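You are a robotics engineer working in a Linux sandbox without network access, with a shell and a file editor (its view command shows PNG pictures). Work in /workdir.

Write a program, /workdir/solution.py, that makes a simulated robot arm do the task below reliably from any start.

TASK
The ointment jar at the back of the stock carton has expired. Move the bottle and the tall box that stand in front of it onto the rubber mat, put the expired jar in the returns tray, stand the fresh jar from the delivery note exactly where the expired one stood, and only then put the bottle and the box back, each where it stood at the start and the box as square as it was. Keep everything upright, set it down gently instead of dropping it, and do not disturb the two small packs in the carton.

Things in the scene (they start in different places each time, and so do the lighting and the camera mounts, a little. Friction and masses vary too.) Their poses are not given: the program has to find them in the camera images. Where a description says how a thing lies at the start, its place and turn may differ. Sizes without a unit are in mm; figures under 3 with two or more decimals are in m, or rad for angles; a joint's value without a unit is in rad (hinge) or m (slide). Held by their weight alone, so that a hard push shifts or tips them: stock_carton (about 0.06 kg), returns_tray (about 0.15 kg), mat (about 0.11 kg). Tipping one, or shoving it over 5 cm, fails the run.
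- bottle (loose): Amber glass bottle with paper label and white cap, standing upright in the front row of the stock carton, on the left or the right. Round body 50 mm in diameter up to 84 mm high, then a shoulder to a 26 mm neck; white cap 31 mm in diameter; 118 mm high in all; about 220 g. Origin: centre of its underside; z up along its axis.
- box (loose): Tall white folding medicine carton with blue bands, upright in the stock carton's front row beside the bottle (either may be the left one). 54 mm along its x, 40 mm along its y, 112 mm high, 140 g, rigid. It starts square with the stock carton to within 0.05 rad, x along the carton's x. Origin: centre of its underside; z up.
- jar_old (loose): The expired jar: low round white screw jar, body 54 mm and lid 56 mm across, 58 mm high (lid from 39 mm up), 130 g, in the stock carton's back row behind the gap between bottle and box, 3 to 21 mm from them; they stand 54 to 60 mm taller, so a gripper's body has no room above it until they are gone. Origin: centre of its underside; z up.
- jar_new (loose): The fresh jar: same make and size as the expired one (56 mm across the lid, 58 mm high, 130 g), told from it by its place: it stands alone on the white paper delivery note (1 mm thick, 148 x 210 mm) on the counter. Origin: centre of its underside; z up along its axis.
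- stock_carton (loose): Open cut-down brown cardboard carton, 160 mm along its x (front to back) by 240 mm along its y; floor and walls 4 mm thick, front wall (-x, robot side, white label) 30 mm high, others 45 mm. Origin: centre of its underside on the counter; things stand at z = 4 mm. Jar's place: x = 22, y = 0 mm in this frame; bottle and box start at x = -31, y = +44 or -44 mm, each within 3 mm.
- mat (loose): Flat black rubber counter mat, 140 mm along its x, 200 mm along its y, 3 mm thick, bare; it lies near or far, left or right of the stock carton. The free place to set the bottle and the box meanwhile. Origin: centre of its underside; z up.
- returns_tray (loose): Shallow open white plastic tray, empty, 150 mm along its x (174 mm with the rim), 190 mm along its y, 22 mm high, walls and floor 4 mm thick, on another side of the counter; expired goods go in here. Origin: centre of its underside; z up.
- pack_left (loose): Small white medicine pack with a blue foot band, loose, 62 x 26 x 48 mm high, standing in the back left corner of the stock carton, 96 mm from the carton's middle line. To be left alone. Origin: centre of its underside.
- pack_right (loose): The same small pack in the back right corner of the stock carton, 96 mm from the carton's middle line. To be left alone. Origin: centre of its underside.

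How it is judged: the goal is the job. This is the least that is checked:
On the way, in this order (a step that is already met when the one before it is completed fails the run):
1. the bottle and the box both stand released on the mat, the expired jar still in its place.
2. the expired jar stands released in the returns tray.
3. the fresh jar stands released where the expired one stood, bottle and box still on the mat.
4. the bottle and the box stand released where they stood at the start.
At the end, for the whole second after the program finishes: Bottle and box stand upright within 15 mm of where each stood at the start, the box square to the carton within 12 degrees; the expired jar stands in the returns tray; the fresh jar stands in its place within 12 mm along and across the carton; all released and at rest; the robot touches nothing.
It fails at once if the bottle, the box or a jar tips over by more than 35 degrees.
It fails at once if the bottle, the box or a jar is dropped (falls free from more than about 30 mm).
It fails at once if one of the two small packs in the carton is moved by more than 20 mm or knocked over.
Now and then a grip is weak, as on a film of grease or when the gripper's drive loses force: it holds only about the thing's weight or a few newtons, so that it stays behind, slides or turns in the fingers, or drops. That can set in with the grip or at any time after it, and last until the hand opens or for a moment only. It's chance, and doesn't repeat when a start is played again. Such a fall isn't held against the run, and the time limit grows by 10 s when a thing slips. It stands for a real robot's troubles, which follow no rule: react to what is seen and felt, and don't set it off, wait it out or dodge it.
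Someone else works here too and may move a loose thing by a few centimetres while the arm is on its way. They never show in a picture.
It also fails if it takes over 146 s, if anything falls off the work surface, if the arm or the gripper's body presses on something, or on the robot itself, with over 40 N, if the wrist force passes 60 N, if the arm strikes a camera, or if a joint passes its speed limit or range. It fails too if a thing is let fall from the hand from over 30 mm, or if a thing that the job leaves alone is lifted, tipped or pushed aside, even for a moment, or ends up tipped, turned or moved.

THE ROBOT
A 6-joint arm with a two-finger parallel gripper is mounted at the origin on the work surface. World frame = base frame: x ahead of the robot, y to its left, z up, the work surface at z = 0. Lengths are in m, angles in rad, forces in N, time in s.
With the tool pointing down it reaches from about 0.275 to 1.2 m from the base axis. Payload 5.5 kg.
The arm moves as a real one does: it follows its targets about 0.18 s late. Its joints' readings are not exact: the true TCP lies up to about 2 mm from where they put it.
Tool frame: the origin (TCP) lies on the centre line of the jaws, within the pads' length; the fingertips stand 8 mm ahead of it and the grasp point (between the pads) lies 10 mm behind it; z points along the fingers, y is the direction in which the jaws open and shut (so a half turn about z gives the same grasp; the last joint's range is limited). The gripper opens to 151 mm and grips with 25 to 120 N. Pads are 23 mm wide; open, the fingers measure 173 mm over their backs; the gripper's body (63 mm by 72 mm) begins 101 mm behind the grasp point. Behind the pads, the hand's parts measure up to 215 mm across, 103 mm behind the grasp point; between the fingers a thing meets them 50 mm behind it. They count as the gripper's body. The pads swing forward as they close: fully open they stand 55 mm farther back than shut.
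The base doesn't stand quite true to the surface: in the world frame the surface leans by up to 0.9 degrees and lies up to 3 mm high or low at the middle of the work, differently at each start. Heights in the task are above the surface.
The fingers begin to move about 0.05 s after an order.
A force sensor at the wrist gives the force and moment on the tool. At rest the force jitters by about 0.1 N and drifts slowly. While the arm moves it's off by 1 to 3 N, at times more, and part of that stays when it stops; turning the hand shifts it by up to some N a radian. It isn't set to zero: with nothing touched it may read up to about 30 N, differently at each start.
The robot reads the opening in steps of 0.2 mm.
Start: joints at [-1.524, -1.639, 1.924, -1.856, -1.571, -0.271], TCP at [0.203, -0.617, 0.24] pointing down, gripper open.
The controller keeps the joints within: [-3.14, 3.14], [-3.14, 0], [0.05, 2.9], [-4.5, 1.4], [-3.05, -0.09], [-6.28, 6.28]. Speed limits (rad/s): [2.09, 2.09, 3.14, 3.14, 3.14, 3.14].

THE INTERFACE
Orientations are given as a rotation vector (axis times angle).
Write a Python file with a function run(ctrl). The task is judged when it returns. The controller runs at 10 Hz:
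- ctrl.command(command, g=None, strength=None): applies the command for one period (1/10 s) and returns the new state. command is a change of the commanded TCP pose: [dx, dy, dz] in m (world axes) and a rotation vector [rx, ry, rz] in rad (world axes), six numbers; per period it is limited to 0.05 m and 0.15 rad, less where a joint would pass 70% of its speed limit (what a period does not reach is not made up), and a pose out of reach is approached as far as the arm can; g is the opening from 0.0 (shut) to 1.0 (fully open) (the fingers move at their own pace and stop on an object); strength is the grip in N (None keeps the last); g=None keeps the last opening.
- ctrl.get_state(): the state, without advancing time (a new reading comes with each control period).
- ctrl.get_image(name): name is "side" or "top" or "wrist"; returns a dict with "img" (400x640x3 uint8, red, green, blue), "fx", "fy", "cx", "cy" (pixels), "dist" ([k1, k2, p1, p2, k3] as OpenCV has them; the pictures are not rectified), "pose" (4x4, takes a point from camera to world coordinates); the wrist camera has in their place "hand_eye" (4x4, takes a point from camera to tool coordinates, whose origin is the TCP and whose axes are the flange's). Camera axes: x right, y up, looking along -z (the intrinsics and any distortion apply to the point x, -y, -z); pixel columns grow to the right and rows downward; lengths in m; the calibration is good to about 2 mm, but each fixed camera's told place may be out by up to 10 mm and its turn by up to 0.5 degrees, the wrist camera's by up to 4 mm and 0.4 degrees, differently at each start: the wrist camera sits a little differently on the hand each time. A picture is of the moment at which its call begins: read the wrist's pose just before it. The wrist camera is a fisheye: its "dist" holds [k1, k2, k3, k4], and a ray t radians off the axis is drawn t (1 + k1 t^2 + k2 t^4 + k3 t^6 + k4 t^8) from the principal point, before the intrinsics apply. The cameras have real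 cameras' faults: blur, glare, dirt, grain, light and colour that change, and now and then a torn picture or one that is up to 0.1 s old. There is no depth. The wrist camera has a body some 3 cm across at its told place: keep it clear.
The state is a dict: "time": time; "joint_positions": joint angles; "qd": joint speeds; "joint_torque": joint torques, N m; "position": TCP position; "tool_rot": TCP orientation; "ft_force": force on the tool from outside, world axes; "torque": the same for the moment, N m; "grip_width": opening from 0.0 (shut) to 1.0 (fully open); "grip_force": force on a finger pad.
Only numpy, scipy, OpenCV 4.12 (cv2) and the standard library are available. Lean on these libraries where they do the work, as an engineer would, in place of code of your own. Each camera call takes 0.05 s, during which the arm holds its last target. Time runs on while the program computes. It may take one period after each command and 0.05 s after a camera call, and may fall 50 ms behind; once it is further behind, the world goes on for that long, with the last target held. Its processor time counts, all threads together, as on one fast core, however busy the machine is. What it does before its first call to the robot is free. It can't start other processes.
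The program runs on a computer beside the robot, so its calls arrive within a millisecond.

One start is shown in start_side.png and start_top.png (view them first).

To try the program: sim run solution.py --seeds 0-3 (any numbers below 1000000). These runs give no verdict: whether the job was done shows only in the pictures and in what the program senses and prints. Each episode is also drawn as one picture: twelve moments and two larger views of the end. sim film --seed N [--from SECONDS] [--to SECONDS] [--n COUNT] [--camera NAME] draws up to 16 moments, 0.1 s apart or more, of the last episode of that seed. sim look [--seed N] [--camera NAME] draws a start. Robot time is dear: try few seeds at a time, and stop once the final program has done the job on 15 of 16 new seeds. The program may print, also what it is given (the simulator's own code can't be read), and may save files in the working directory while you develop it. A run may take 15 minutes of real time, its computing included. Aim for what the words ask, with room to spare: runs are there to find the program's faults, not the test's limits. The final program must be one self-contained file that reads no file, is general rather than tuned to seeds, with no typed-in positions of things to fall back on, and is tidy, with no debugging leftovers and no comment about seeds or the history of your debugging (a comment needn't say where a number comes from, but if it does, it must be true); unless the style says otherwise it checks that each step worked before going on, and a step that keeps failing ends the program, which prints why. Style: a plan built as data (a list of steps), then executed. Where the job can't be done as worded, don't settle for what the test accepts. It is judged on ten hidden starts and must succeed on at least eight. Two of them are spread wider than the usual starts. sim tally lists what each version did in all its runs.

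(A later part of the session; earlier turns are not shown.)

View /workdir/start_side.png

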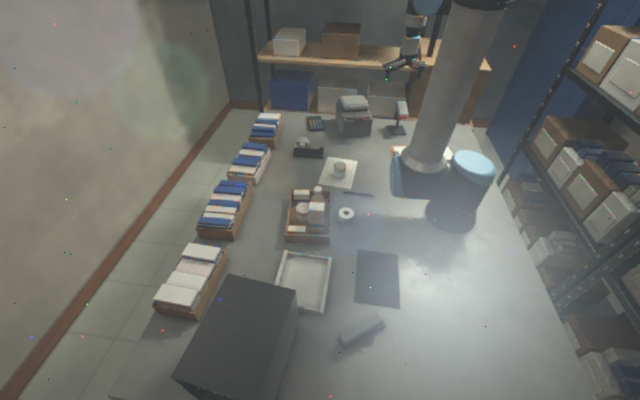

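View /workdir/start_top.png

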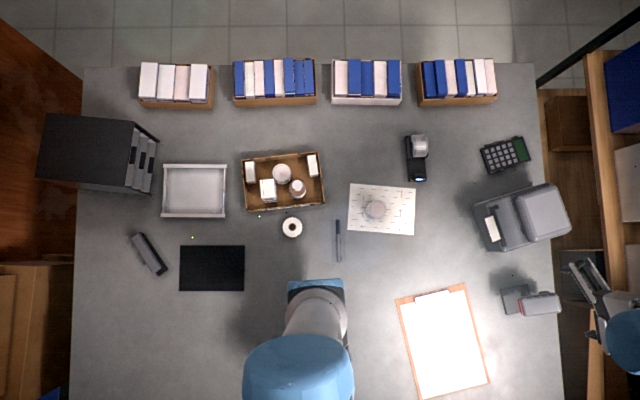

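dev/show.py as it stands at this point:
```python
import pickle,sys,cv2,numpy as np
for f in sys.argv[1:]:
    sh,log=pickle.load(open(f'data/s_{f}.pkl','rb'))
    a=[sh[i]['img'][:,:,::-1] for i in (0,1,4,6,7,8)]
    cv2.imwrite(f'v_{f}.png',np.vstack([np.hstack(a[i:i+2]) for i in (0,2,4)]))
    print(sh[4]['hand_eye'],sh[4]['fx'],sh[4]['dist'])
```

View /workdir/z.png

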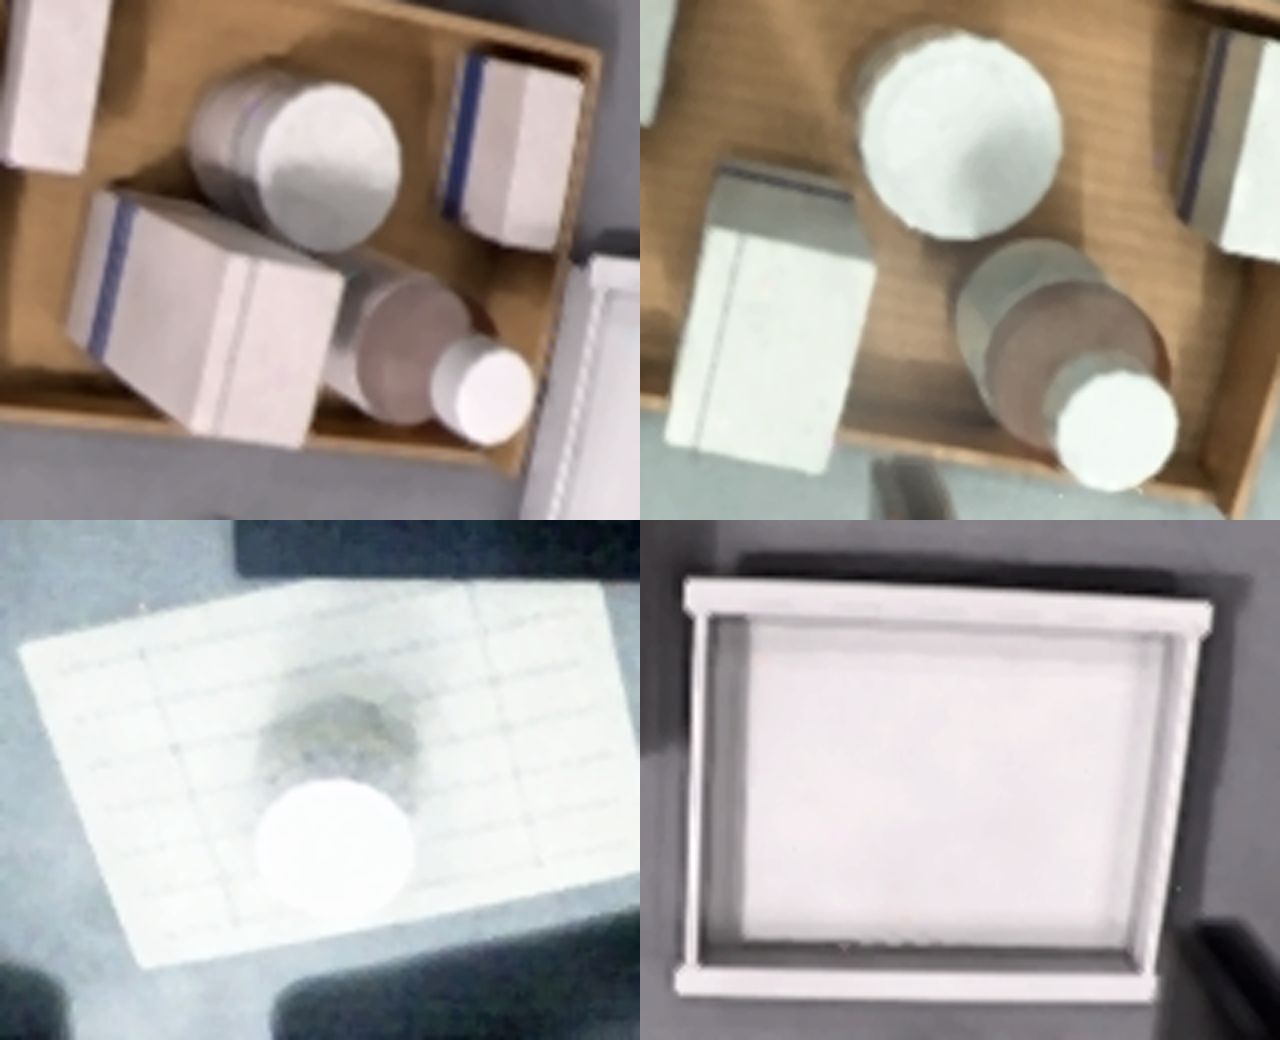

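```bash
cd /workdir; cat > dev/vis.py <<'E'
from dataclasses import dataclass, field

import cv2
import numpy as np
from scipy.optimize import least_squares
from scipy.spatial import cKDTree
from scipy.spatial.transform import Rotation

cv2.setNumThreads(1)
MM = 1e-3


# ---------------------------------------------------------------- geometry

def frame(position=(0, 0, 0), rotvec=(0, 0, 0)):
    pose = np.eye(4)
    pose[:3, :3] = cv2.Rodrigues(np.array(rotvec, float))[0]
    pose[:3, 3] = position
    return pose


def apply(pose, points):
    return points @ pose[:3, :3].T + pose[:3, 3]


def turned(xy, yaw):
    c, s = np.cos(yaw), np.sin(yaw)
    return np.asarray(xy) @ np.array([[c, s], [-s, c]])


def wrap(angle, period=2 * np.pi):
    return (angle + period / 2) % period - period / 2


def rectangle(dx, dy, x=0, y=0):
    """Corners in m, counter-clockwise, from sizes in mm."""
    return (np.array([[1, 1], [-1, 1], [-1, -1], [1, -1]]) * (dx / 2, dy / 2) + (x, y)) * MM


def circle(diameter, n=40):
    angle = np.arange(n) * 2 * np.pi / n
    return np.c_[np.cos(angle), np.sin(angle)] * diameter / 2 * MM


def prism(corners, low, high):
    """A convex solid as rows (n, d) with n.p <= d inside, 1 mm undersize; heights in mm."""
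    side = np.roll(corners, -1, 0) - corners
    normal = np.c_[side[:, 1], -side[:, 0]] / np.linalg.norm(side, axis=1)[:, None]
    walls = np.c_[normal, np.zeros(len(side)), (normal * corners).sum(1) - MM]
    return np.vstack([walls, [0, 0, 1, (high - 1) * MM], [0, 0, -1, -(low + 1) * MM]])


def hidden(solid, eye, points):
    """Which of the sight lines from eye to points pass through the solid."""
    rate = (points - eye) @ solid[:, :3].T + 1e-12
    t = (solid[:, 3] - solid[:, :3] @ eye) / rate
    enter = np.where(rate < 0, t, 0).max(1)
    leave = np.where(rate > 0, t, 1).min(1)
    return np.maximum(enter, 0) < np.minimum(leave, 1)


# ---------------------------------------------------------------- models of the things

LIGHTER, DARKER, ANY = 1, -1, 0


def edge(corners, height, contrast=ANY, weight=1.0, spacing=4, closed=True):
    """Points along a level polygon, as rows (position, inward normal, contrast, weight)."""
    rows = []
    for a, b in list(zip(corners, np.roll(corners, -1, 0)))[:None if closed else -1]:
        length = np.linalg.norm(b - a)
        n = max(1, round(length / (spacing * MM)))
        inward = np.array([a[1] - b[1], b[0] - a[0]]) / length
        for t in (np.arange(n) + 0.5) / n:
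            rows.append([*(a + t * (b - a)), height * MM, *inward, 0, contrast, weight])
    return np.array(rows)


@dataclass
class Shape:
    outline: np.ndarray         # corners of the top face
    height: float               # of the top face, m
    edges: np.ndarray
    solids: list
    contrast: int = LIGHTER     # of the top face against what lies round it
    symmetry: float = np.pi     # the turn that leaves it looking the same; 0 if round


JAR = Shape(circle(56), 58 * MM,
            np.vstack([edge(circle(56), 58, LIGHTER), edge(circle(54), 0, weight=0.4)]),
            [prism(circle(56, 16), 39, 58), prism(circle(54, 16), 0, 41)], symmetry=0)
BOTTLE = Shape(circle(31), 118 * MM,
               np.vstack([edge(circle(31, 32), 118, LIGHTER), edge(circle(50), 0, weight=0.4)]),
               [prism(circle(31, 16), 84, 118), prism(circle(50, 16), 0, 86)], symmetry=0)
BOX = Shape(rectangle(54, 40), 112 * MM,
            np.vstack([edge(rectangle(54, 40), 112, LIGHTER), edge(rectangle(54, 40), 0, weight=0.4)]),
            [prism(rectangle(54, 40), 0, 112)])
PACK = Shape(rectangle(62, 26), 48 * MM, edge(rectangle(62, 26), 48, LIGHTER, spacing=6),
             [prism(rectangle(62, 26), 0, 48)])
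MAT = Shape(rectangle(140, 200), 3 * MM, edge(rectangle(140, 200), 3, DARKER, spacing=8), [], DARKER)
NOTE = Shape(rectangle(148, 210), 1 * MM, edge(rectangle(148, 210), 1, LIGHTER, spacing=8), [])
TRAY = Shape(rectangle(174, 190), 22 * MM,
             np.vstack([edge(rectangle(174, 190), 22, LIGHTER, spacing=8),
                        edge(rectangle(142, 182), 22, DARKER, spacing=8)]), [])
CARTON = Shape(rectangle(160, 240), 40 * MM,
               np.vstack([edge(np.roll(rectangle(160, 240), 2, 0), 45, spacing=8, closed=False),
                          edge(np.roll(rectangle(152, 232), 2, 0), 45, spacing=8, closed=False),
                          edge(rectangle(160, 240)[1:3], 30, spacing=8, closed=False),
                          edge(rectangle(152, 232)[1:3], 30, spacing=8, closed=False)]),
               [prism(rectangle(4, 240, x=78), 0, 45), prism(rectangle(4, 240, x=-78), 0, 30),
                prism(rectangle(160, 4, y=118), 0, 45), prism(rectangle(160, 4, y=-118), 0, 45)],
               ANY, 2 * np.pi)

MAX_OPENING = 151 * MM


def pad_setback(opening):
    """How far the pads stand behind their shut position: they swing on an arc."""
    half, full, back = opening / 2, MAX_OPENING / 2, 55 * MM
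    radius = (full ** 2 + back ** 2) / (2 * back)
    return radius - np.sqrt(radius ** 2 - half ** 2)


def hand_solids(opening):
    """Generous outlines of fingers, links and palm in the tool frame."""
    half, tip = opening / 2 / MM, 8 - pad_setback(opening) / MM
    solids = [prism(rectangle(70, 2 * half + 90), -200, -92)]
    for side in (1, -1):
        solids.append(prism(rectangle(36, 26, y=side * (half + 7)), tip - 60, tip + 5))
        solids.append(prism(rectangle(50, half / 2 + 42, y=side * (0.75 * half + 23)), -130, tip - 32))
    return solids


# ---------------------------------------------------------------- vision

def sample(image, pixels):
    pixels = pixels.astype(np.float32)
    return cv2.remap(image, pixels[..., 0], pixels[..., 1], cv2.INTER_LINEAR, borderMode=cv2.BORDER_REPLICATE)


class View:
    """A wrist picture, as brightness and brownness, with the hand's pose when it was taken."""

    def __init__(self, shots, tool, opening):
        shot = shots[0]
        self.tool, self.hand = tool, hand_solids(opening)
        self.hand_eye = shot["hand_eye"] @ np.diag([1.0, -1, -1, 1])
        self.focal, self.centre = np.array([shot["fx"], shot["fy"]]), np.array([shot["cx"], shot["cy"]])
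        self.distortion = np.r_[shot["dist"][3::-1], 1]
        images = [s["img"] for s in shots]
        if len(images) == 3:
            a, b, c = images
            images = [np.maximum(np.minimum(a, b), np.minimum(np.maximum(a, b), c))]
        self.rgb = cv2.medianBlur(images[0], 3)
        rgb = cv2.GaussianBlur(self.rgb.astype(np.float32), (0, 0), 0.9)
        r, g, b = cv2.split(cv2.log(rgb + 20))
        self.image = cv2.merge([(r + g + b) / 3, (r - b) / 2])
        self.size = np.array(rgb.shape[1::-1])
        self.grain = max(0.003, 1.5 * float(np.median(np.abs(np.diff(self.image[::4, :, 0], axis=1)))))

    def camera(self, mount):
        """Camera pose (OpenCV axes), given the correction to the told mounting."""
        return self.tool @ self.hand_eye @ frame(mount[:3], mount[3:])

    def pixels(self, points):
        """Fisheye projection of points given in camera coordinates."""
        radius = np.hypot(points[..., 0], points[..., 1]) + 1e-12
        angle = np.arctan2(radius, points[..., 2])
        scale = angle * np.polyval(self.distortion, angle ** 2) / radius
        return points[..., :2] * scale[..., None] * self.focal + self.centre

    def sees(self, camera, points, occluders=()):
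        pixels = self.pixels(apply(np.linalg.inv(camera), points))
        seen = ((pixels > 4) & (pixels < self.size - 5)).all(1)
        for pose, solids in [(self.tool, self.hand), *occluders]:
            inverse = np.linalg.inv(pose)
            eye, local = apply(inverse, camera[:3, 3]), apply(inverse, points)
            for solid in solids:
                seen &= ~hidden(solid, eye, local)
        return seen

    def edge_points(self, camera, shape, pose, occluders):
        """The shape's edge points that this picture can show, their pixels and inward normals."""
        rows = shape.edges[self.sees(camera, apply(pose, shape.edges[:, :3]), occluders)]
        to_camera = np.linalg.inv(camera) @ pose
        at, inner, along = (self.pixels(apply(to_camera, rows[:, :3] + MM * step))
                            for step in (0, rows[:, 3:6], np.cross(rows[:, 3:6], [0, 0, 1])))
        normal = (along - at)[:, ::-1] * (1, -1)
        normal *= (np.sign((normal * (inner - at)).sum(1)) / np.linalg.norm(normal, axis=1))[:, None]
        main = rows[:, 7] == 1
        keep = main.copy()
        if main.any():
            keep |= cKDTree(at[main]).query(at)[0] > 7
        return rows[keep], at[keep], normal[keep]

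    def match(self, rows, at, normal, reach):
        """Seek each edge along its normal; returns the shifts in pixels and strengths from 0 to 1."""
        steps = np.arange(-reach - 1.0, reach + 1.1, 0.5)
        line = at[:, None] + steps[:, None] * normal[:, None]
        along = (normal[:, ::-1] * (1, -1))[:, None]
        profile = sum(sample(self.image, line + k * along) for k in (-1.5, 0, 1.5)) / 3
        slope = profile[:, 2:] - profile[:, :-2]
        contrast = rows[:, 6:7]
        response = np.where(contrast == ANY, np.linalg.norm(slope, axis=2), contrast * slope[..., 0])
        before, middle, after = response[:, :-2], response[:, 1:-1], response[:, 2:]
        strength = np.where((middle >= before) & (middle > after) & (middle > 0),
                            middle ** 2 / (middle ** 2 + (2.5 * self.grain) ** 2), 0)
        steps = steps[2:-2]
        best = np.arange(len(at)), (np.sqrt(np.abs(middle)) * strength * np.exp(-(steps / reach) ** 2)).argmax(1)
        bend = np.minimum(before[best] - 2 * middle[best] + after[best], -1e-9)
        return steps[best[1]] + np.clip(0.25 * (before[best] - after[best]) / bend, -0.25, 0.25), strength[best]


def fit(views, shapes, model, spread, occluders=(), reaches=(5, 3, 2)):
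    """Fit a parametric scene to the edges in the views.

    model(parameters) gives the camera mount correction and one pose per shape; the parameters are
    expected to lie within about spread of zero. Returns them and, for each shape, the share of its
    top outline that the pictures confirm.
    """
    spread = np.asarray(spread, float)
    x = np.zeros(len(spread))

    def matches(reach):
        mount, poses = model(x * spread)
        blocking = [*occluders, *((pose, shape.solids) for pose, shape in zip(poses, shapes))]
        for i, view in enumerate(views):
            for j, (shape, pose) in enumerate(zip(shapes, poses)):
                rows, at, normal = view.edge_points(view.camera(mount), shape, pose, blocking)
                if len(rows):
                    yield (np.full(len(rows), i), np.full(len(rows), j), rows, at, normal,
                           *view.match(rows, at, normal, reach))

    for reach in reaches:
        found = list(matches(reach))
        if not found:
            return x, np.zeros(len(shapes))
        view_of, shape_of, rows, at, normal, shift, strength = map(np.concatenate, zip(*found))
        points = np.c_[rows[:, :3], np.ones(len(rows))]

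        def misses(x):
            mount, poses = model(x * spread)
            to_camera = np.linalg.inv([view.camera(mount) for view in views])[:, None, :3] @ np.array(poses)
            pixels = views[0].pixels(np.einsum("nij,nj->ni", to_camera[view_of, shape_of], points))
            return ((pixels - at) * normal).sum(1) - shift

        def residuals(x):
            return np.r_[0.5 * rows[:, 7] * strength * np.arcsinh(misses(x) / (0.2 * reach)), x]

        x = least_squares(residuals, x, max_nfev=5, ftol=1e-3).x
    good = strength * (np.abs(misses(x)) < 1.0)
    main = [(shape_of == j) & (rows[:, 7] == 1) for j in range(len(shapes))]
    least = [0.35 * (shape.edges[:, 7] == 1).sum() for shape in shapes]
    return x * spread, np.array([good[m].sum() / max(m.sum(), n) for m, n in zip(main, least)])


def search(views, mount, shape, height, centre, reach, yaws, cell, count, occluders=()):
    """Best matches (x, y, yaw) of the shape's top outline in the pictures laid flat at that height."""
    margin = int(np.linalg.norm(shape.outline, axis=1).max() / cell) + 3
    nx, ny = np.broadcast_to(np.asarray(reach) / cell, 2).astype(int) + margin
    x, y = np.meshgrid(centre[0] + cell * np.arange(-nx, nx + 1), centre[1] + cell * np.arange(-ny, ny + 1))
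    grid = np.dstack([x, y, height(x, y)])
    coarse = grid[::4, ::4]
    slopes, cover = np.zeros((*x.shape, 2), np.float32), np.zeros(x.shape, np.float32)
    for view in views:
        camera = view.camera(mount)
        seen = view.sees(camera, coarse.reshape(-1, 3), occluders).reshape(coarse.shape[:2])
        seen = cv2.resize(seen.astype(np.float32), x.shape[::-1])
        flat = sample(view.image, view.pixels(apply(np.linalg.inv(camera), grid)))
        flat = cv2.GaussianBlur(flat[..., 1] if shape.contrast == ANY else shape.contrast * flat[..., 0], (0, 0), 0.8)
        slope = np.dstack([cv2.Sobel(flat, -1, 1, 0), cv2.Sobel(flat, -1, 0, 1)]) / 8
        slopes += slope * (seen / (np.linalg.norm(slope, axis=2) + 3 * view.grain))[..., None]
        cover += seen
    slopes /= np.maximum(cover, 1)[..., None]
    rows = edge(shape.outline, 0, spacing=cell / MM)
    scores = []
    for yaw in yaws:
        template = np.zeros((2 * margin + 1, 2 * margin + 1, 2), np.float32)
        column, row = np.round(turned(rows[:, :2], yaw) / cell).astype(int).T + margin
        np.add.at(template, (row, column), turned(rows[:, 3:5], yaw) / len(rows))
        scores.append(cv2.matchTemplate(slopes, template, cv2.TM_CCORR))
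    best_yaw, score = np.argmax(scores, 0), np.max(scores, 0)
    peaks = np.argwhere(score == cv2.dilate(score, np.ones((9, 9))))
    peaks = peaks[np.argsort(-score[tuple(peaks.T)])[:count]]
    return [(x[0, c + margin], y[r + margin, 0], yaws[best_yaw[r, c]], score[r, c]) for r, c in peaks]
E
cat > dev/t1.py <<'E'
import sys,pickle,time; sys.path.insert(0,'dev')
from vis import *
np.set_printoptions(precision=4,suppress=True)
def mk(sh):
    s=sh['state']; return View([sh],frame(s['position'],s['tool_rot']),s['grip_width']*MAX_OPENING)
for f in sys.argv[1:]:
    sh,log=pickle.load(open(f'data/s_{f}.pkl','rb'))
    print('diff',np.std(sh[4]['img'].astype(float)-sh[5]['img']))
    t=time.time();V=[mk(sh[i]) for i in (4,6,7,8)];print(time.time()-t,[v.grain for v in V])
    m=np.zeros(6)
    for n,S in dict(carton=CARTON,mat=MAT,tray=TRAY,note=NOTE).items():
        t=time.time()
        c=search(V[:3],m,S,lambda x,y:0*x+S.height,(0.53,0),(0.3,0.52),np.arange(-90,90,4)*np.pi/180,0.004,3)
        print(n,round(time.time()-t,2))
        for k in c:
            t=time.time()
            p,q=fit(V[:3],[S],lambda p:(m,[frame((k[0]+p[0],k[1]+p[1],p[2]),(0,0,k[2]+p[3]))]),[.01,.01,.006,.05])
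            print('  ',np.array(k),p,q,round(time.time()-t,3))
    ims=[]
    for v in (V[0],V[3]):
        u,w=np.meshgrid(np.arange(640),np.arange(400)); d=(np.dstack([u,w])-v.centre)/v.focal; a=np.linalg.norm(d,axis=2)+1e-9
        P=np.dstack([d*(np.sin(a)/a)[...,None],np.cos(a)]).reshape(-1,3)*.5
        c=v.camera(m); s=v.sees(c,apply(c,P)).reshape(400,640)
        im=v.rgb[...,::-1].copy(); im[~s,2]=160; ims.append(im)
    cv2.imwrite(f'k_{f}.png',np.hstack(ims))
E
export OMP_NUM_THREADS=1; python3 dev/t1.py 349977 388085 364987 337285;python3 -c "
import cv2,numpy as np
cv2.imwrite('z.png',np.vstack([cv2.imread(f'k_{f}.png') for f in (349977,337285)]))"
```

View /workdir/z.png

```text
diff 1.0347239445492422
0.11680889129638672 [0.006763815879821777, 0.005834698677062988, 0.00539320707321167, 0.0051119327545166016]
carton 1.3
   [ 0.626  -0.072  -0.1047  0.6483] [-0.0012 -0.0013 -0.0036  0.0285] [0.5716] 0.063
   [ 0.622  -0.108  -0.1047  0.3974] [ 0.0002 -0.0008  0.0003  0.025 ] [0.3741] 0.063
   [ 0.614  -0.18   -0.1047  0.2714] [ 0.0017  0.0033 -0.0058  0.015 ] [0.2731] 0.06
mat 0.9
   [ 0.526  -0.336  -0.0349  0.5367] [0.0013 0.0052 0.0103 0.0026] [0.6744] 0.032
   [ 0.614  -0.16    1.501   0.5103] [ 0.0023 -0.0014 -0.0074 -0.0151] [0.3456] 0.042
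   [0.678  0.464  1.501  0.4906] [0.0037 0.0022 0.0025 0.0241] [0.346] 0.035
tray 1.0
   [ 0.53   -0.316  -0.0349  0.7075] [-0.0033 -0.0054 -0.0097 -0.0028] [0.4975] 0.044
   [ 0.562  -0.32   -0.1047  0.5119] [-0.0091 -0.0023 -0.0092  0.0643] [0.352] 0.05
   [ 0.506   0.356  -0.1745  0.4302] [ 0.      0.0084 -0.0076  0.0285] [0.2737] 0.047
note 0.95
   [ 0.514   0.36   -0.1745  0.8237] [ 0.0001 -0.0025  0.0015  0.0246] [0.8381] 0.045
   [ 0.538  -0.324  -0.0349  0.6891] [-0.0037 -0.0064 -0.0056  0.    ] [0.4719] 0.052
   [ 0.51   -0.324  -0.0349  0.5831] [ 0.0017 -0.0056 -0.0046  0.0061] [0.484] 0.048
diff 7.77302477438494
0.03419303894042969 [0.008072733879089355, 0.0075037479400634766, 0.00687861442565918, 0.0067598819732666016]
carton 0.93
   [ 0.674   0.052  -0.0349  0.5024] [-0.0017  0.0031 -0.0035 -0.0036] [0.5053] 0.061
   [ 0.674   0.088  -0.0349  0.3282] [-0.0006  0.0015 -0.0007 -0.0039] [0.2851] 0.038
   [0.738  0.1    0.0349 0.2943] [ 0.0008 -0.0037 -0.0026 -0.0113] [0.2586] 0.062
mat 0.93
   [ 0.55   -0.276  -0.0349  0.8806] [ 0.0001 -0.0008  0.0007  0.0241] [0.6023] 0.048
   [ 0.598   0.432  -0.384   0.4121] [-0.0002 -0.0013  0.0012 -0.0056] [0.2122] 0.05
   [ 0.55   -0.352   0.0349  0.4023] [-0.0025 -0.0031 -0.0054 -0.0464] [0.1836] 0.048
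tray 0.85
   [ 0.71   -0.176  -0.0349  0.4081] [-0.0016 -0.0003 -0.0102  0.0041] [0.126] 0.063
   [ 0.706   0.032  -1.5708  0.3762] [-0.0026 -0.0032 -0.0014 -0.0411] [0.1691] 0.06
   [ 0.71   -0.256   0.0349  0.3537] [-0.002   0.     -0.0092 -0.0404] [0.0931] 0.057
note 0.9
   [ 0.718   0.288  -0.0349  0.3835] [-0.0028  0.0013 -0.0099 -0.0044] [0.2422] 0.056
   [0.718  0.392  0.1047 0.3693] [-0.0026 -0.0026  0.0026 -0.0272] [0.161] 0.059
   [ 0.698  -0.196   0.0349  0.3497] [-0.0007  0.0063  0.0034 -0.0628] [0.1612] 0.067
diff 1.9494933762015085
0.029048442840576172 [0.005586147308349609, 0.005140900611877441, 0.004473567008972168, 0.0046520233154296875]
carton 0.95
   [0.594  0.024  0.1047 0.5651] [ 0.0015  0.0001 -0.0009  0.0154] [0.6245] 0.066
   [0.59   0.06   0.1047 0.3515] [0.0015 0.0015 0.0017 0.013 ] [0.3886] 0.058
   [ 0.602  -0.036   0.1047  0.3399] [ 0.0009 -0.0001 -0.0001  0.0163] [0.3333] 0.057
mat 0.86
   [0.482  0.284  0.1047 0.7255] [-0.0044  0.0023 -0.0043 -0.0262] [0.9027] 0.047
   [ 0.626  -0.04    0.1047  0.5098] [ 0.0008  0.0059 -0.0025  0.0105] [0.3223] 0.053
   [ 0.602  -0.064  -1.501   0.5073] [-0.0016 -0.0029 -0.0023  0.0371] [0.3378] 0.048
tray 1.05
   [ 0.562  -0.296  -0.0349  0.5744] [ 0.0001 -0.0034 -0.0022 -0.0324] [0.4177] 0.055
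   [ 0.598  -0.312   1.501   0.5121] [-0.0016 -0.0014 -0.0045 -0.0049] [0.1895] 0.049
   [ 0.554   0.34   -0.5934  0.4228] [ 0.0005 -0.0013  0.0003  0.0036] [0.1169] 0.047
note 0.95
   [ 0.57   -0.304  -0.0349  0.6715] [ 0.001  -0.0043  0.0028 -0.0254] [0.3979] 0.05
   [ 0.57   -0.28   -0.0349  0.5496] [ 0.0026 -0.0032  0.0031 -0.0262] [0.352] 0.048
   [ 0.57   -0.336  -0.0349  0.5284] [ 0.0011  0.0057  0.0078 -0.0329] [0.4561] 0.047
diff 2.1625158840396264
0.027268648147583008 [0.007031679153442383, 0.005823969841003418, 0.005982398986816406, 0.005753517150878906]
carton 0.85
   [ 0.674  -0.08   -0.1745  0.6124] [ 0.0004  0.0009 -0.01   -0.0011] [0.566] 0.053
   [ 0.67   -0.116  -0.1745  0.409 ] [-0.0002  0.0017 -0.002  -0.0012] [0.3841] 0.049
   [ 0.706  -0.128   1.4312  0.3245] [ 0.003  -0.0006  0.0009 -0.0232] [0.3329] 0.056
mat 0.84
   [ 0.566  -0.328   0.0349  0.4639] [ 0.0011 -0.0047  0.0013 -0.0249] [0.5861] 0.045
   [ 0.414  -0.18   -0.0349  0.4393] [-0.0055 -0.0006 -0.005  -0.0112] [0.5771] 0.044
   [ 0.698  -0.012   1.3614  0.421 ] [ 0.0021 -0.0024 -0.0029  0.0346] [0.327] 0.056
tray 0.9
   [ 0.57   -0.336   0.0349  0.6902] [ 0.0005  0.003  -0.0031 -0.0267] [0.4846] 0.054
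   [ 0.614  -0.324  -1.5708  0.5147] [-0.0025  0.0003 -0.0024  0.0097] [0.2156] 0.051
   [ 0.654   0.256  -0.384   0.3998] [-0.0008 -0.0051  0.0051 -0.0424] [0.1949] 0.064
note 0.86
   [ 0.634   0.264  -0.4538  0.7968] [ 0.0007  0.001  -0.0023  0.0229] [0.6149] 0.04
   [ 0.582  -0.316  -0.0349  0.5497] [-0.0043 -0.009  -0.0148  0.0286] [0.3527] 0.04
   [ 0.554  -0.312   0.0349  0.5294] [ 0.0065 -0.0002  0.018  -0.0163] [0.3889] 0.043
```

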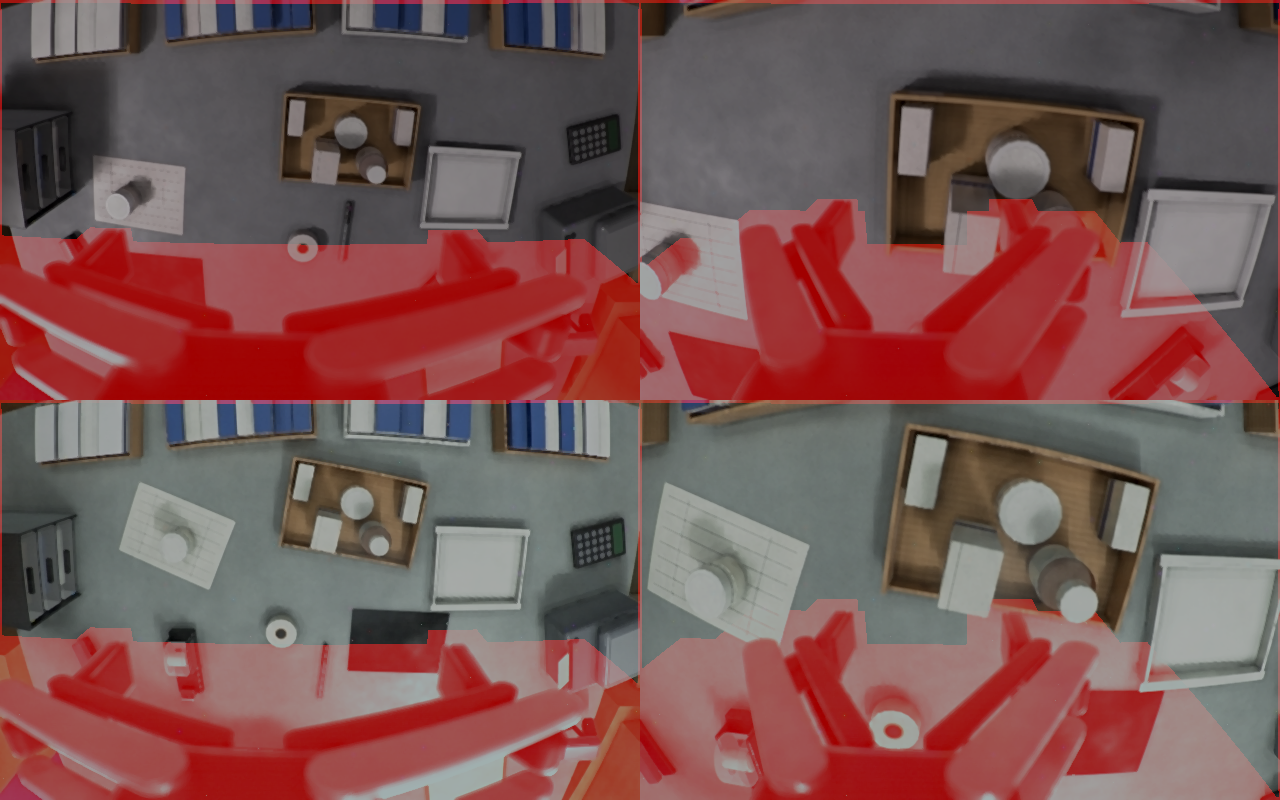

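```bash
cd /workdir; python3 - <<'E'
s=open('dev/vis.py').read()
s=s.replace("import numpy as np\n","import numpy as np\nfrom scipy import fft\n")
a=s.index("    solids = [prism(rectangle(70"); b=s.index("    return solids")
s=s[:a]+'''    solids = [prism(rectangle(36, 2 * half + 90), -200, -110)]
    for side in (1, -1):
        solids.append(prism(rectangle(32, 20, y=side * (half + 6)), tip - 60, tip + 4))
        solids.append(prism(rectangle(44, 50, y=side * (half + 21)), -130, tip - 42))
'''+s[b:]
a=s.index("    slopes, cover = np.zeros((*x"); 
s=s[:a]+'''    slopes, cover = np.zeros(x.shape, np.complex64), np.zeros(x.shape, np.float32)
    for view in views:
        camera = view.camera(mount)
        seen = view.sees(camera, coarse.reshape(-1, 3), occluders).reshape(coarse.shape[:2])
        seen = cv2.resize(seen.astype(np.float32), x.shape[::-1])
        flat = sample(view.image, view.pixels(apply(np.linalg.inv(camera), grid)))
        flat = cv2.GaussianBlur(flat[..., 1] if shape.contrast == ANY else shape.contrast * flat[..., 0], (0, 0), 0.8)
        slope = (cv2.Sobel(flat, -1, 1, 0) + 1j * cv2.Sobel(flat, -1, 0, 1)) / 8
        slopes += slope * seen / (np.abs(slope) + 3 * view.grain)
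        cover += seen
    size = [fft.next_fast_len(n) for n in x.shape]
    spectrum = fft.fft2(slopes / np.maximum(cover, 1), size)
    rows = edge(shape.outline, 0, spacing=cell / MM)
    scores = []
    for yaw in yaws:
        template = np.zeros(size, np.complex64)
        column, row = np.round(turned(rows[:, :2], yaw) / cell).astype(int).T
        np.add.at(template, (row, column), turned(rows[:, 3:5], yaw) @ [1, 1j] / len(rows))
        score = fft.ifft2(spectrum * fft.fft2(template).conj()).real
        scores.append(score[margin:2 * ny + 1 - margin, margin:2 * nx + 1 - margin])
    best_yaw, score = np.argmax(scores, 0), np.max(scores, 0)
    peaks = np.argwhere(score == cv2.dilate(score, np.ones((9, 9))))
    peaks = peaks[np.argsort(-score[tuple(peaks.T)])[:count]]
    return [(x[0, c + margin], y[r + margin, 0], yaws[best_yaw[r, c]], score[r, c]) for r, c in peaks]
'''
open('dev/vis.py','w').write(s)
E
cat > dev/t2.py <<'E'
import sys,pickle,time; sys.path.insert(0,'dev')
from vis import *
np.set_printoptions(precision=4,suppress=True,linewidth=150)
def mk(sh):
    s=sh['state']; return View([sh],frame(s['position'],s['tool_rot']),s['grip_width']*MAX_OPENING)
out=[]
for f,side in ((349977,-1),(337285,-1)):
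    sh,log=pickle.load(open(f'data/s_{f}.pkl','rb'))
    V=[mk(sh[i]) for i in (4,6,7,8)]
    m=np.zeros(6);L=[]
    for n,S in dict(carton=CARTON,tray=TRAY,note=NOTE).items():
        t=time.time()
        k=search(V[:3],m,S,lambda x,y:0*x+S.height,(0.53,0),(0.3,0.52),np.arange(-90,90,4)*np.pi/180,0.004,3)[0]
        print(n,round(time.time()-t,2),k)
        p,q=fit(V[:3],[S],lambda p:(m,[frame((k[0]+p[0],k[1]+p[1],p[2]),(0,0,k[2]+p[3]))]),[.01,.01,.006,.05])
        L.append((S,np.array([k[0]+p[0],k[1]+p[1],0,k[2]+p[3]])))
    c=L[0][1]
    for S,xy in ((JAR,(22,0)),(BOTTLE,(-31,44*side)),(BOX,(-31,-44*side)),(PACK,(42,96)),(PACK,(42,-96))):
        L.append((S,np.r_[c[:2]+turned(np.array(xy)*MM,c[3]),.004,c[3]]))
    def model(p):
        R=frame(rotvec=(p[8],-p[7],0))
        o=[]
        for i,(S,a) in enumerate(L):
            d=p[9+3*i:12+3*i]; x,y=a[0]+d[0],a[1]+d[1]
            o.append(frame((x,y,a[2]+p[6]+p[7]*(x-.55)+p[8]*y))@R@frame(rotvec=(0,0,a[3]+d[2])))
        return p[:6],o
    t=time.time()
    p,q=fit(V,[l[0] for l in L],model,[.003]*3+[.005]*3+[.003,.01,.01]+[.005,.005,.05]*len(L),reaches=(7,4,2))
    print(time.time()-t,p[:9],q)
    m,P=model(p)
    for T in P[3:]: print((np.linalg.inv(P[0])@T)[:3,3]*1000)
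    for v,(x0,y0) in ((V[2],(90,10)),(V[3],(220,10))):
        im=cv2.resize(cv2.normalize(v.rgb[...,::-1],None,0,255,cv2.NORM_MINMAX),None,fx=3,fy=3,interpolation=cv2.INTER_CUBIC)
        for (S,_),T in zip(L,P):
            r,at,n=v.edge_points(v.camera(m),S,T,[(T,l[0].solids) for l,T in zip(L,P)])
            for a in at: cv2.circle(im,tuple(np.round(a*3+1).astype(int)),1,(0,0,255),-1)
        out.append(im[y0*3:y0*3+750,x0*3:x0*3+1200])
cv2.imwrite('z.png',np.vstack([out[0],out[3]]))
sh,log=pickle.load(open(f'data/s_349977.pkl','rb'))
for s,c in log[-20:]: print(s['time'],s['grip_width'],s['position']-c,s['ft_force'],s['grip_force'])
E
export OMP_NUM_THREADS=1; python3 dev/t2.py
```

View /workdir/z.png

```text
carton 1.6 (np.float64(0.626), np.float64(-0.07200000000000001), np.float64(-0.10471975511965977), np.float32(0.6483148))
tray 0.14 (np.float64(0.53), np.float64(-0.316), np.float64(-0.03490658503988659), np.float32(0.7319442))
note 0.14 (np.float64(0.514), np.float64(0.36), np.float64(-0.17453292519943295), np.float32(0.8288908))
0.869297981262207 [ 0.0024 -0.0027 -0.003  -0.0029 -0.0043  0.0094 -0.0019  0.0004  0.017 ] [0.6426 0.5035 0.9667 0.9314 0.9403 0.8222 0.8089 0.716 ]
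[21.4955  0.392   3.9994]
[-33.4599 -40.8774   3.9995]
[-29.2604  42.5473   3.9993]
[38.7702 96.46    3.9993]
[ 36.9502 -95.2886   3.9996]
carton 0.59 (np.float64(0.674), np.float64(-0.08), np.float64(-0.17453292519943295), np.float32(0.6124076))
tray 0.14 (np.float64(0.5700000000000001), np.float64(-0.336), np.float64(0.03490658503988659), np.float32(0.69018))
note 0.14 (np.float64(0.634), np.float64(0.264), np.float64(-0.4537856055185257), np.float32(0.79677415))
1.0587222576141357 [ 0.0029 -0.0006 -0.0026 -0.0009 -0.0081  0.011  -0.0022  0.0077 -0.0001] [0.7426 0.5188 0.9786 0.9521 0.9057 0.8779 0.835  0.7367]
[21.8549 -0.066   3.9999]
[-32.9228 -42.2439   3.9999]
[-31.0089  44.334    3.9999]
[39.4946 95.3422  3.9999]
[ 37.9581 -96.4592   3.9999]
8.25 0.9998938992042441 [ 0.      0.0022 -0.0001] [  2.7657 -18.5552  -3.3294] 0.0
8.35 0.9998938992042441 [-0.      0.0007 -0.0001] [  2.9778 -18.6368  -3.4296] 0.0
8.45 0.9998938992042441 [-0.      0.0003 -0.    ] [  2.9519 -18.5498  -3.2854] 0.0
8.55 0.9998938992042441 [ 0.      0.0001 -0.    ] [  2.8947 -18.4632  -3.4013] 0.0
8.7 0.970291777188329 [-0.0006 -0.0047  0.0028] [  3.2268 -19.1019  -3.1113] 0.0
8.8 0.8913527851458887 [-0.002  -0.0157  0.0093] [  2.956  -19.4188  -2.5001] 0.0
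8.9 0.7877453580901858 [-0.0035 -0.0277  0.0164] [  2.8784 -19.9551  -2.2419] 0.0
9.0 0.6627586206896553 [-0.0047 -0.0378  0.0223] [  2.099  -20.2491  -2.4088] 0.0
9.1 0.5525729442970823 [-0.0054 -0.0451  0.0267] [  0.8741 -19.7845  -2.569 ] 0.0
9.2 0.5492838196286473 [-0.0058 -0.0492  0.029 ] [  2.3222 -19.6297  -2.9507] 0.0
9.3 0.5492838196286473 [-0.0057 -0.05    0.0294] [  2.5595 -19.1052  -3.069 ] 0.0
9.4 0.5492838196286473 [-0.0054 -0.0473  0.0277] [  3.1359 -17.7558  -4.4185] 0.0
9.5 0.5492838196286473 [-0.0047 -0.0411  0.0241] [  2.6772 -18.729   -3.9817] 0.0
9.6 0.5492838196286473 [-0.0036 -0.0316  0.0184] [  2.9844 -18.5875  -2.9919] 0.0
9.7 0.5492838196286473 [-0.0023 -0.0186  0.0107] [  3.2553 -16.9458  -3.6181] 0.0
9.8 0.5492838196286473 [-0.001  -0.0076  0.0043] [  2.9237 -18.0132  -4.0053] 0.0
9.9 0.5492838196286473 [-0.0004 -0.0027  0.0015] [  2.5786 -17.6907  -3.4677] 0.0
10.0 0.5492838196286473 [-0.0002 -0.0009  0.0005] [  2.6786 -18.4826  -3.4066] 0.0
10.1 0.5492838196286473 [-0.0001 -0.0003  0.0001] [  2.8043 -18.4846  -3.4197] 0.0
10.2 0.5492838196286473 [-0.0001 -0.0001  0.    ] [  2.8841 -18.761   -3.724 ] 0.0
```

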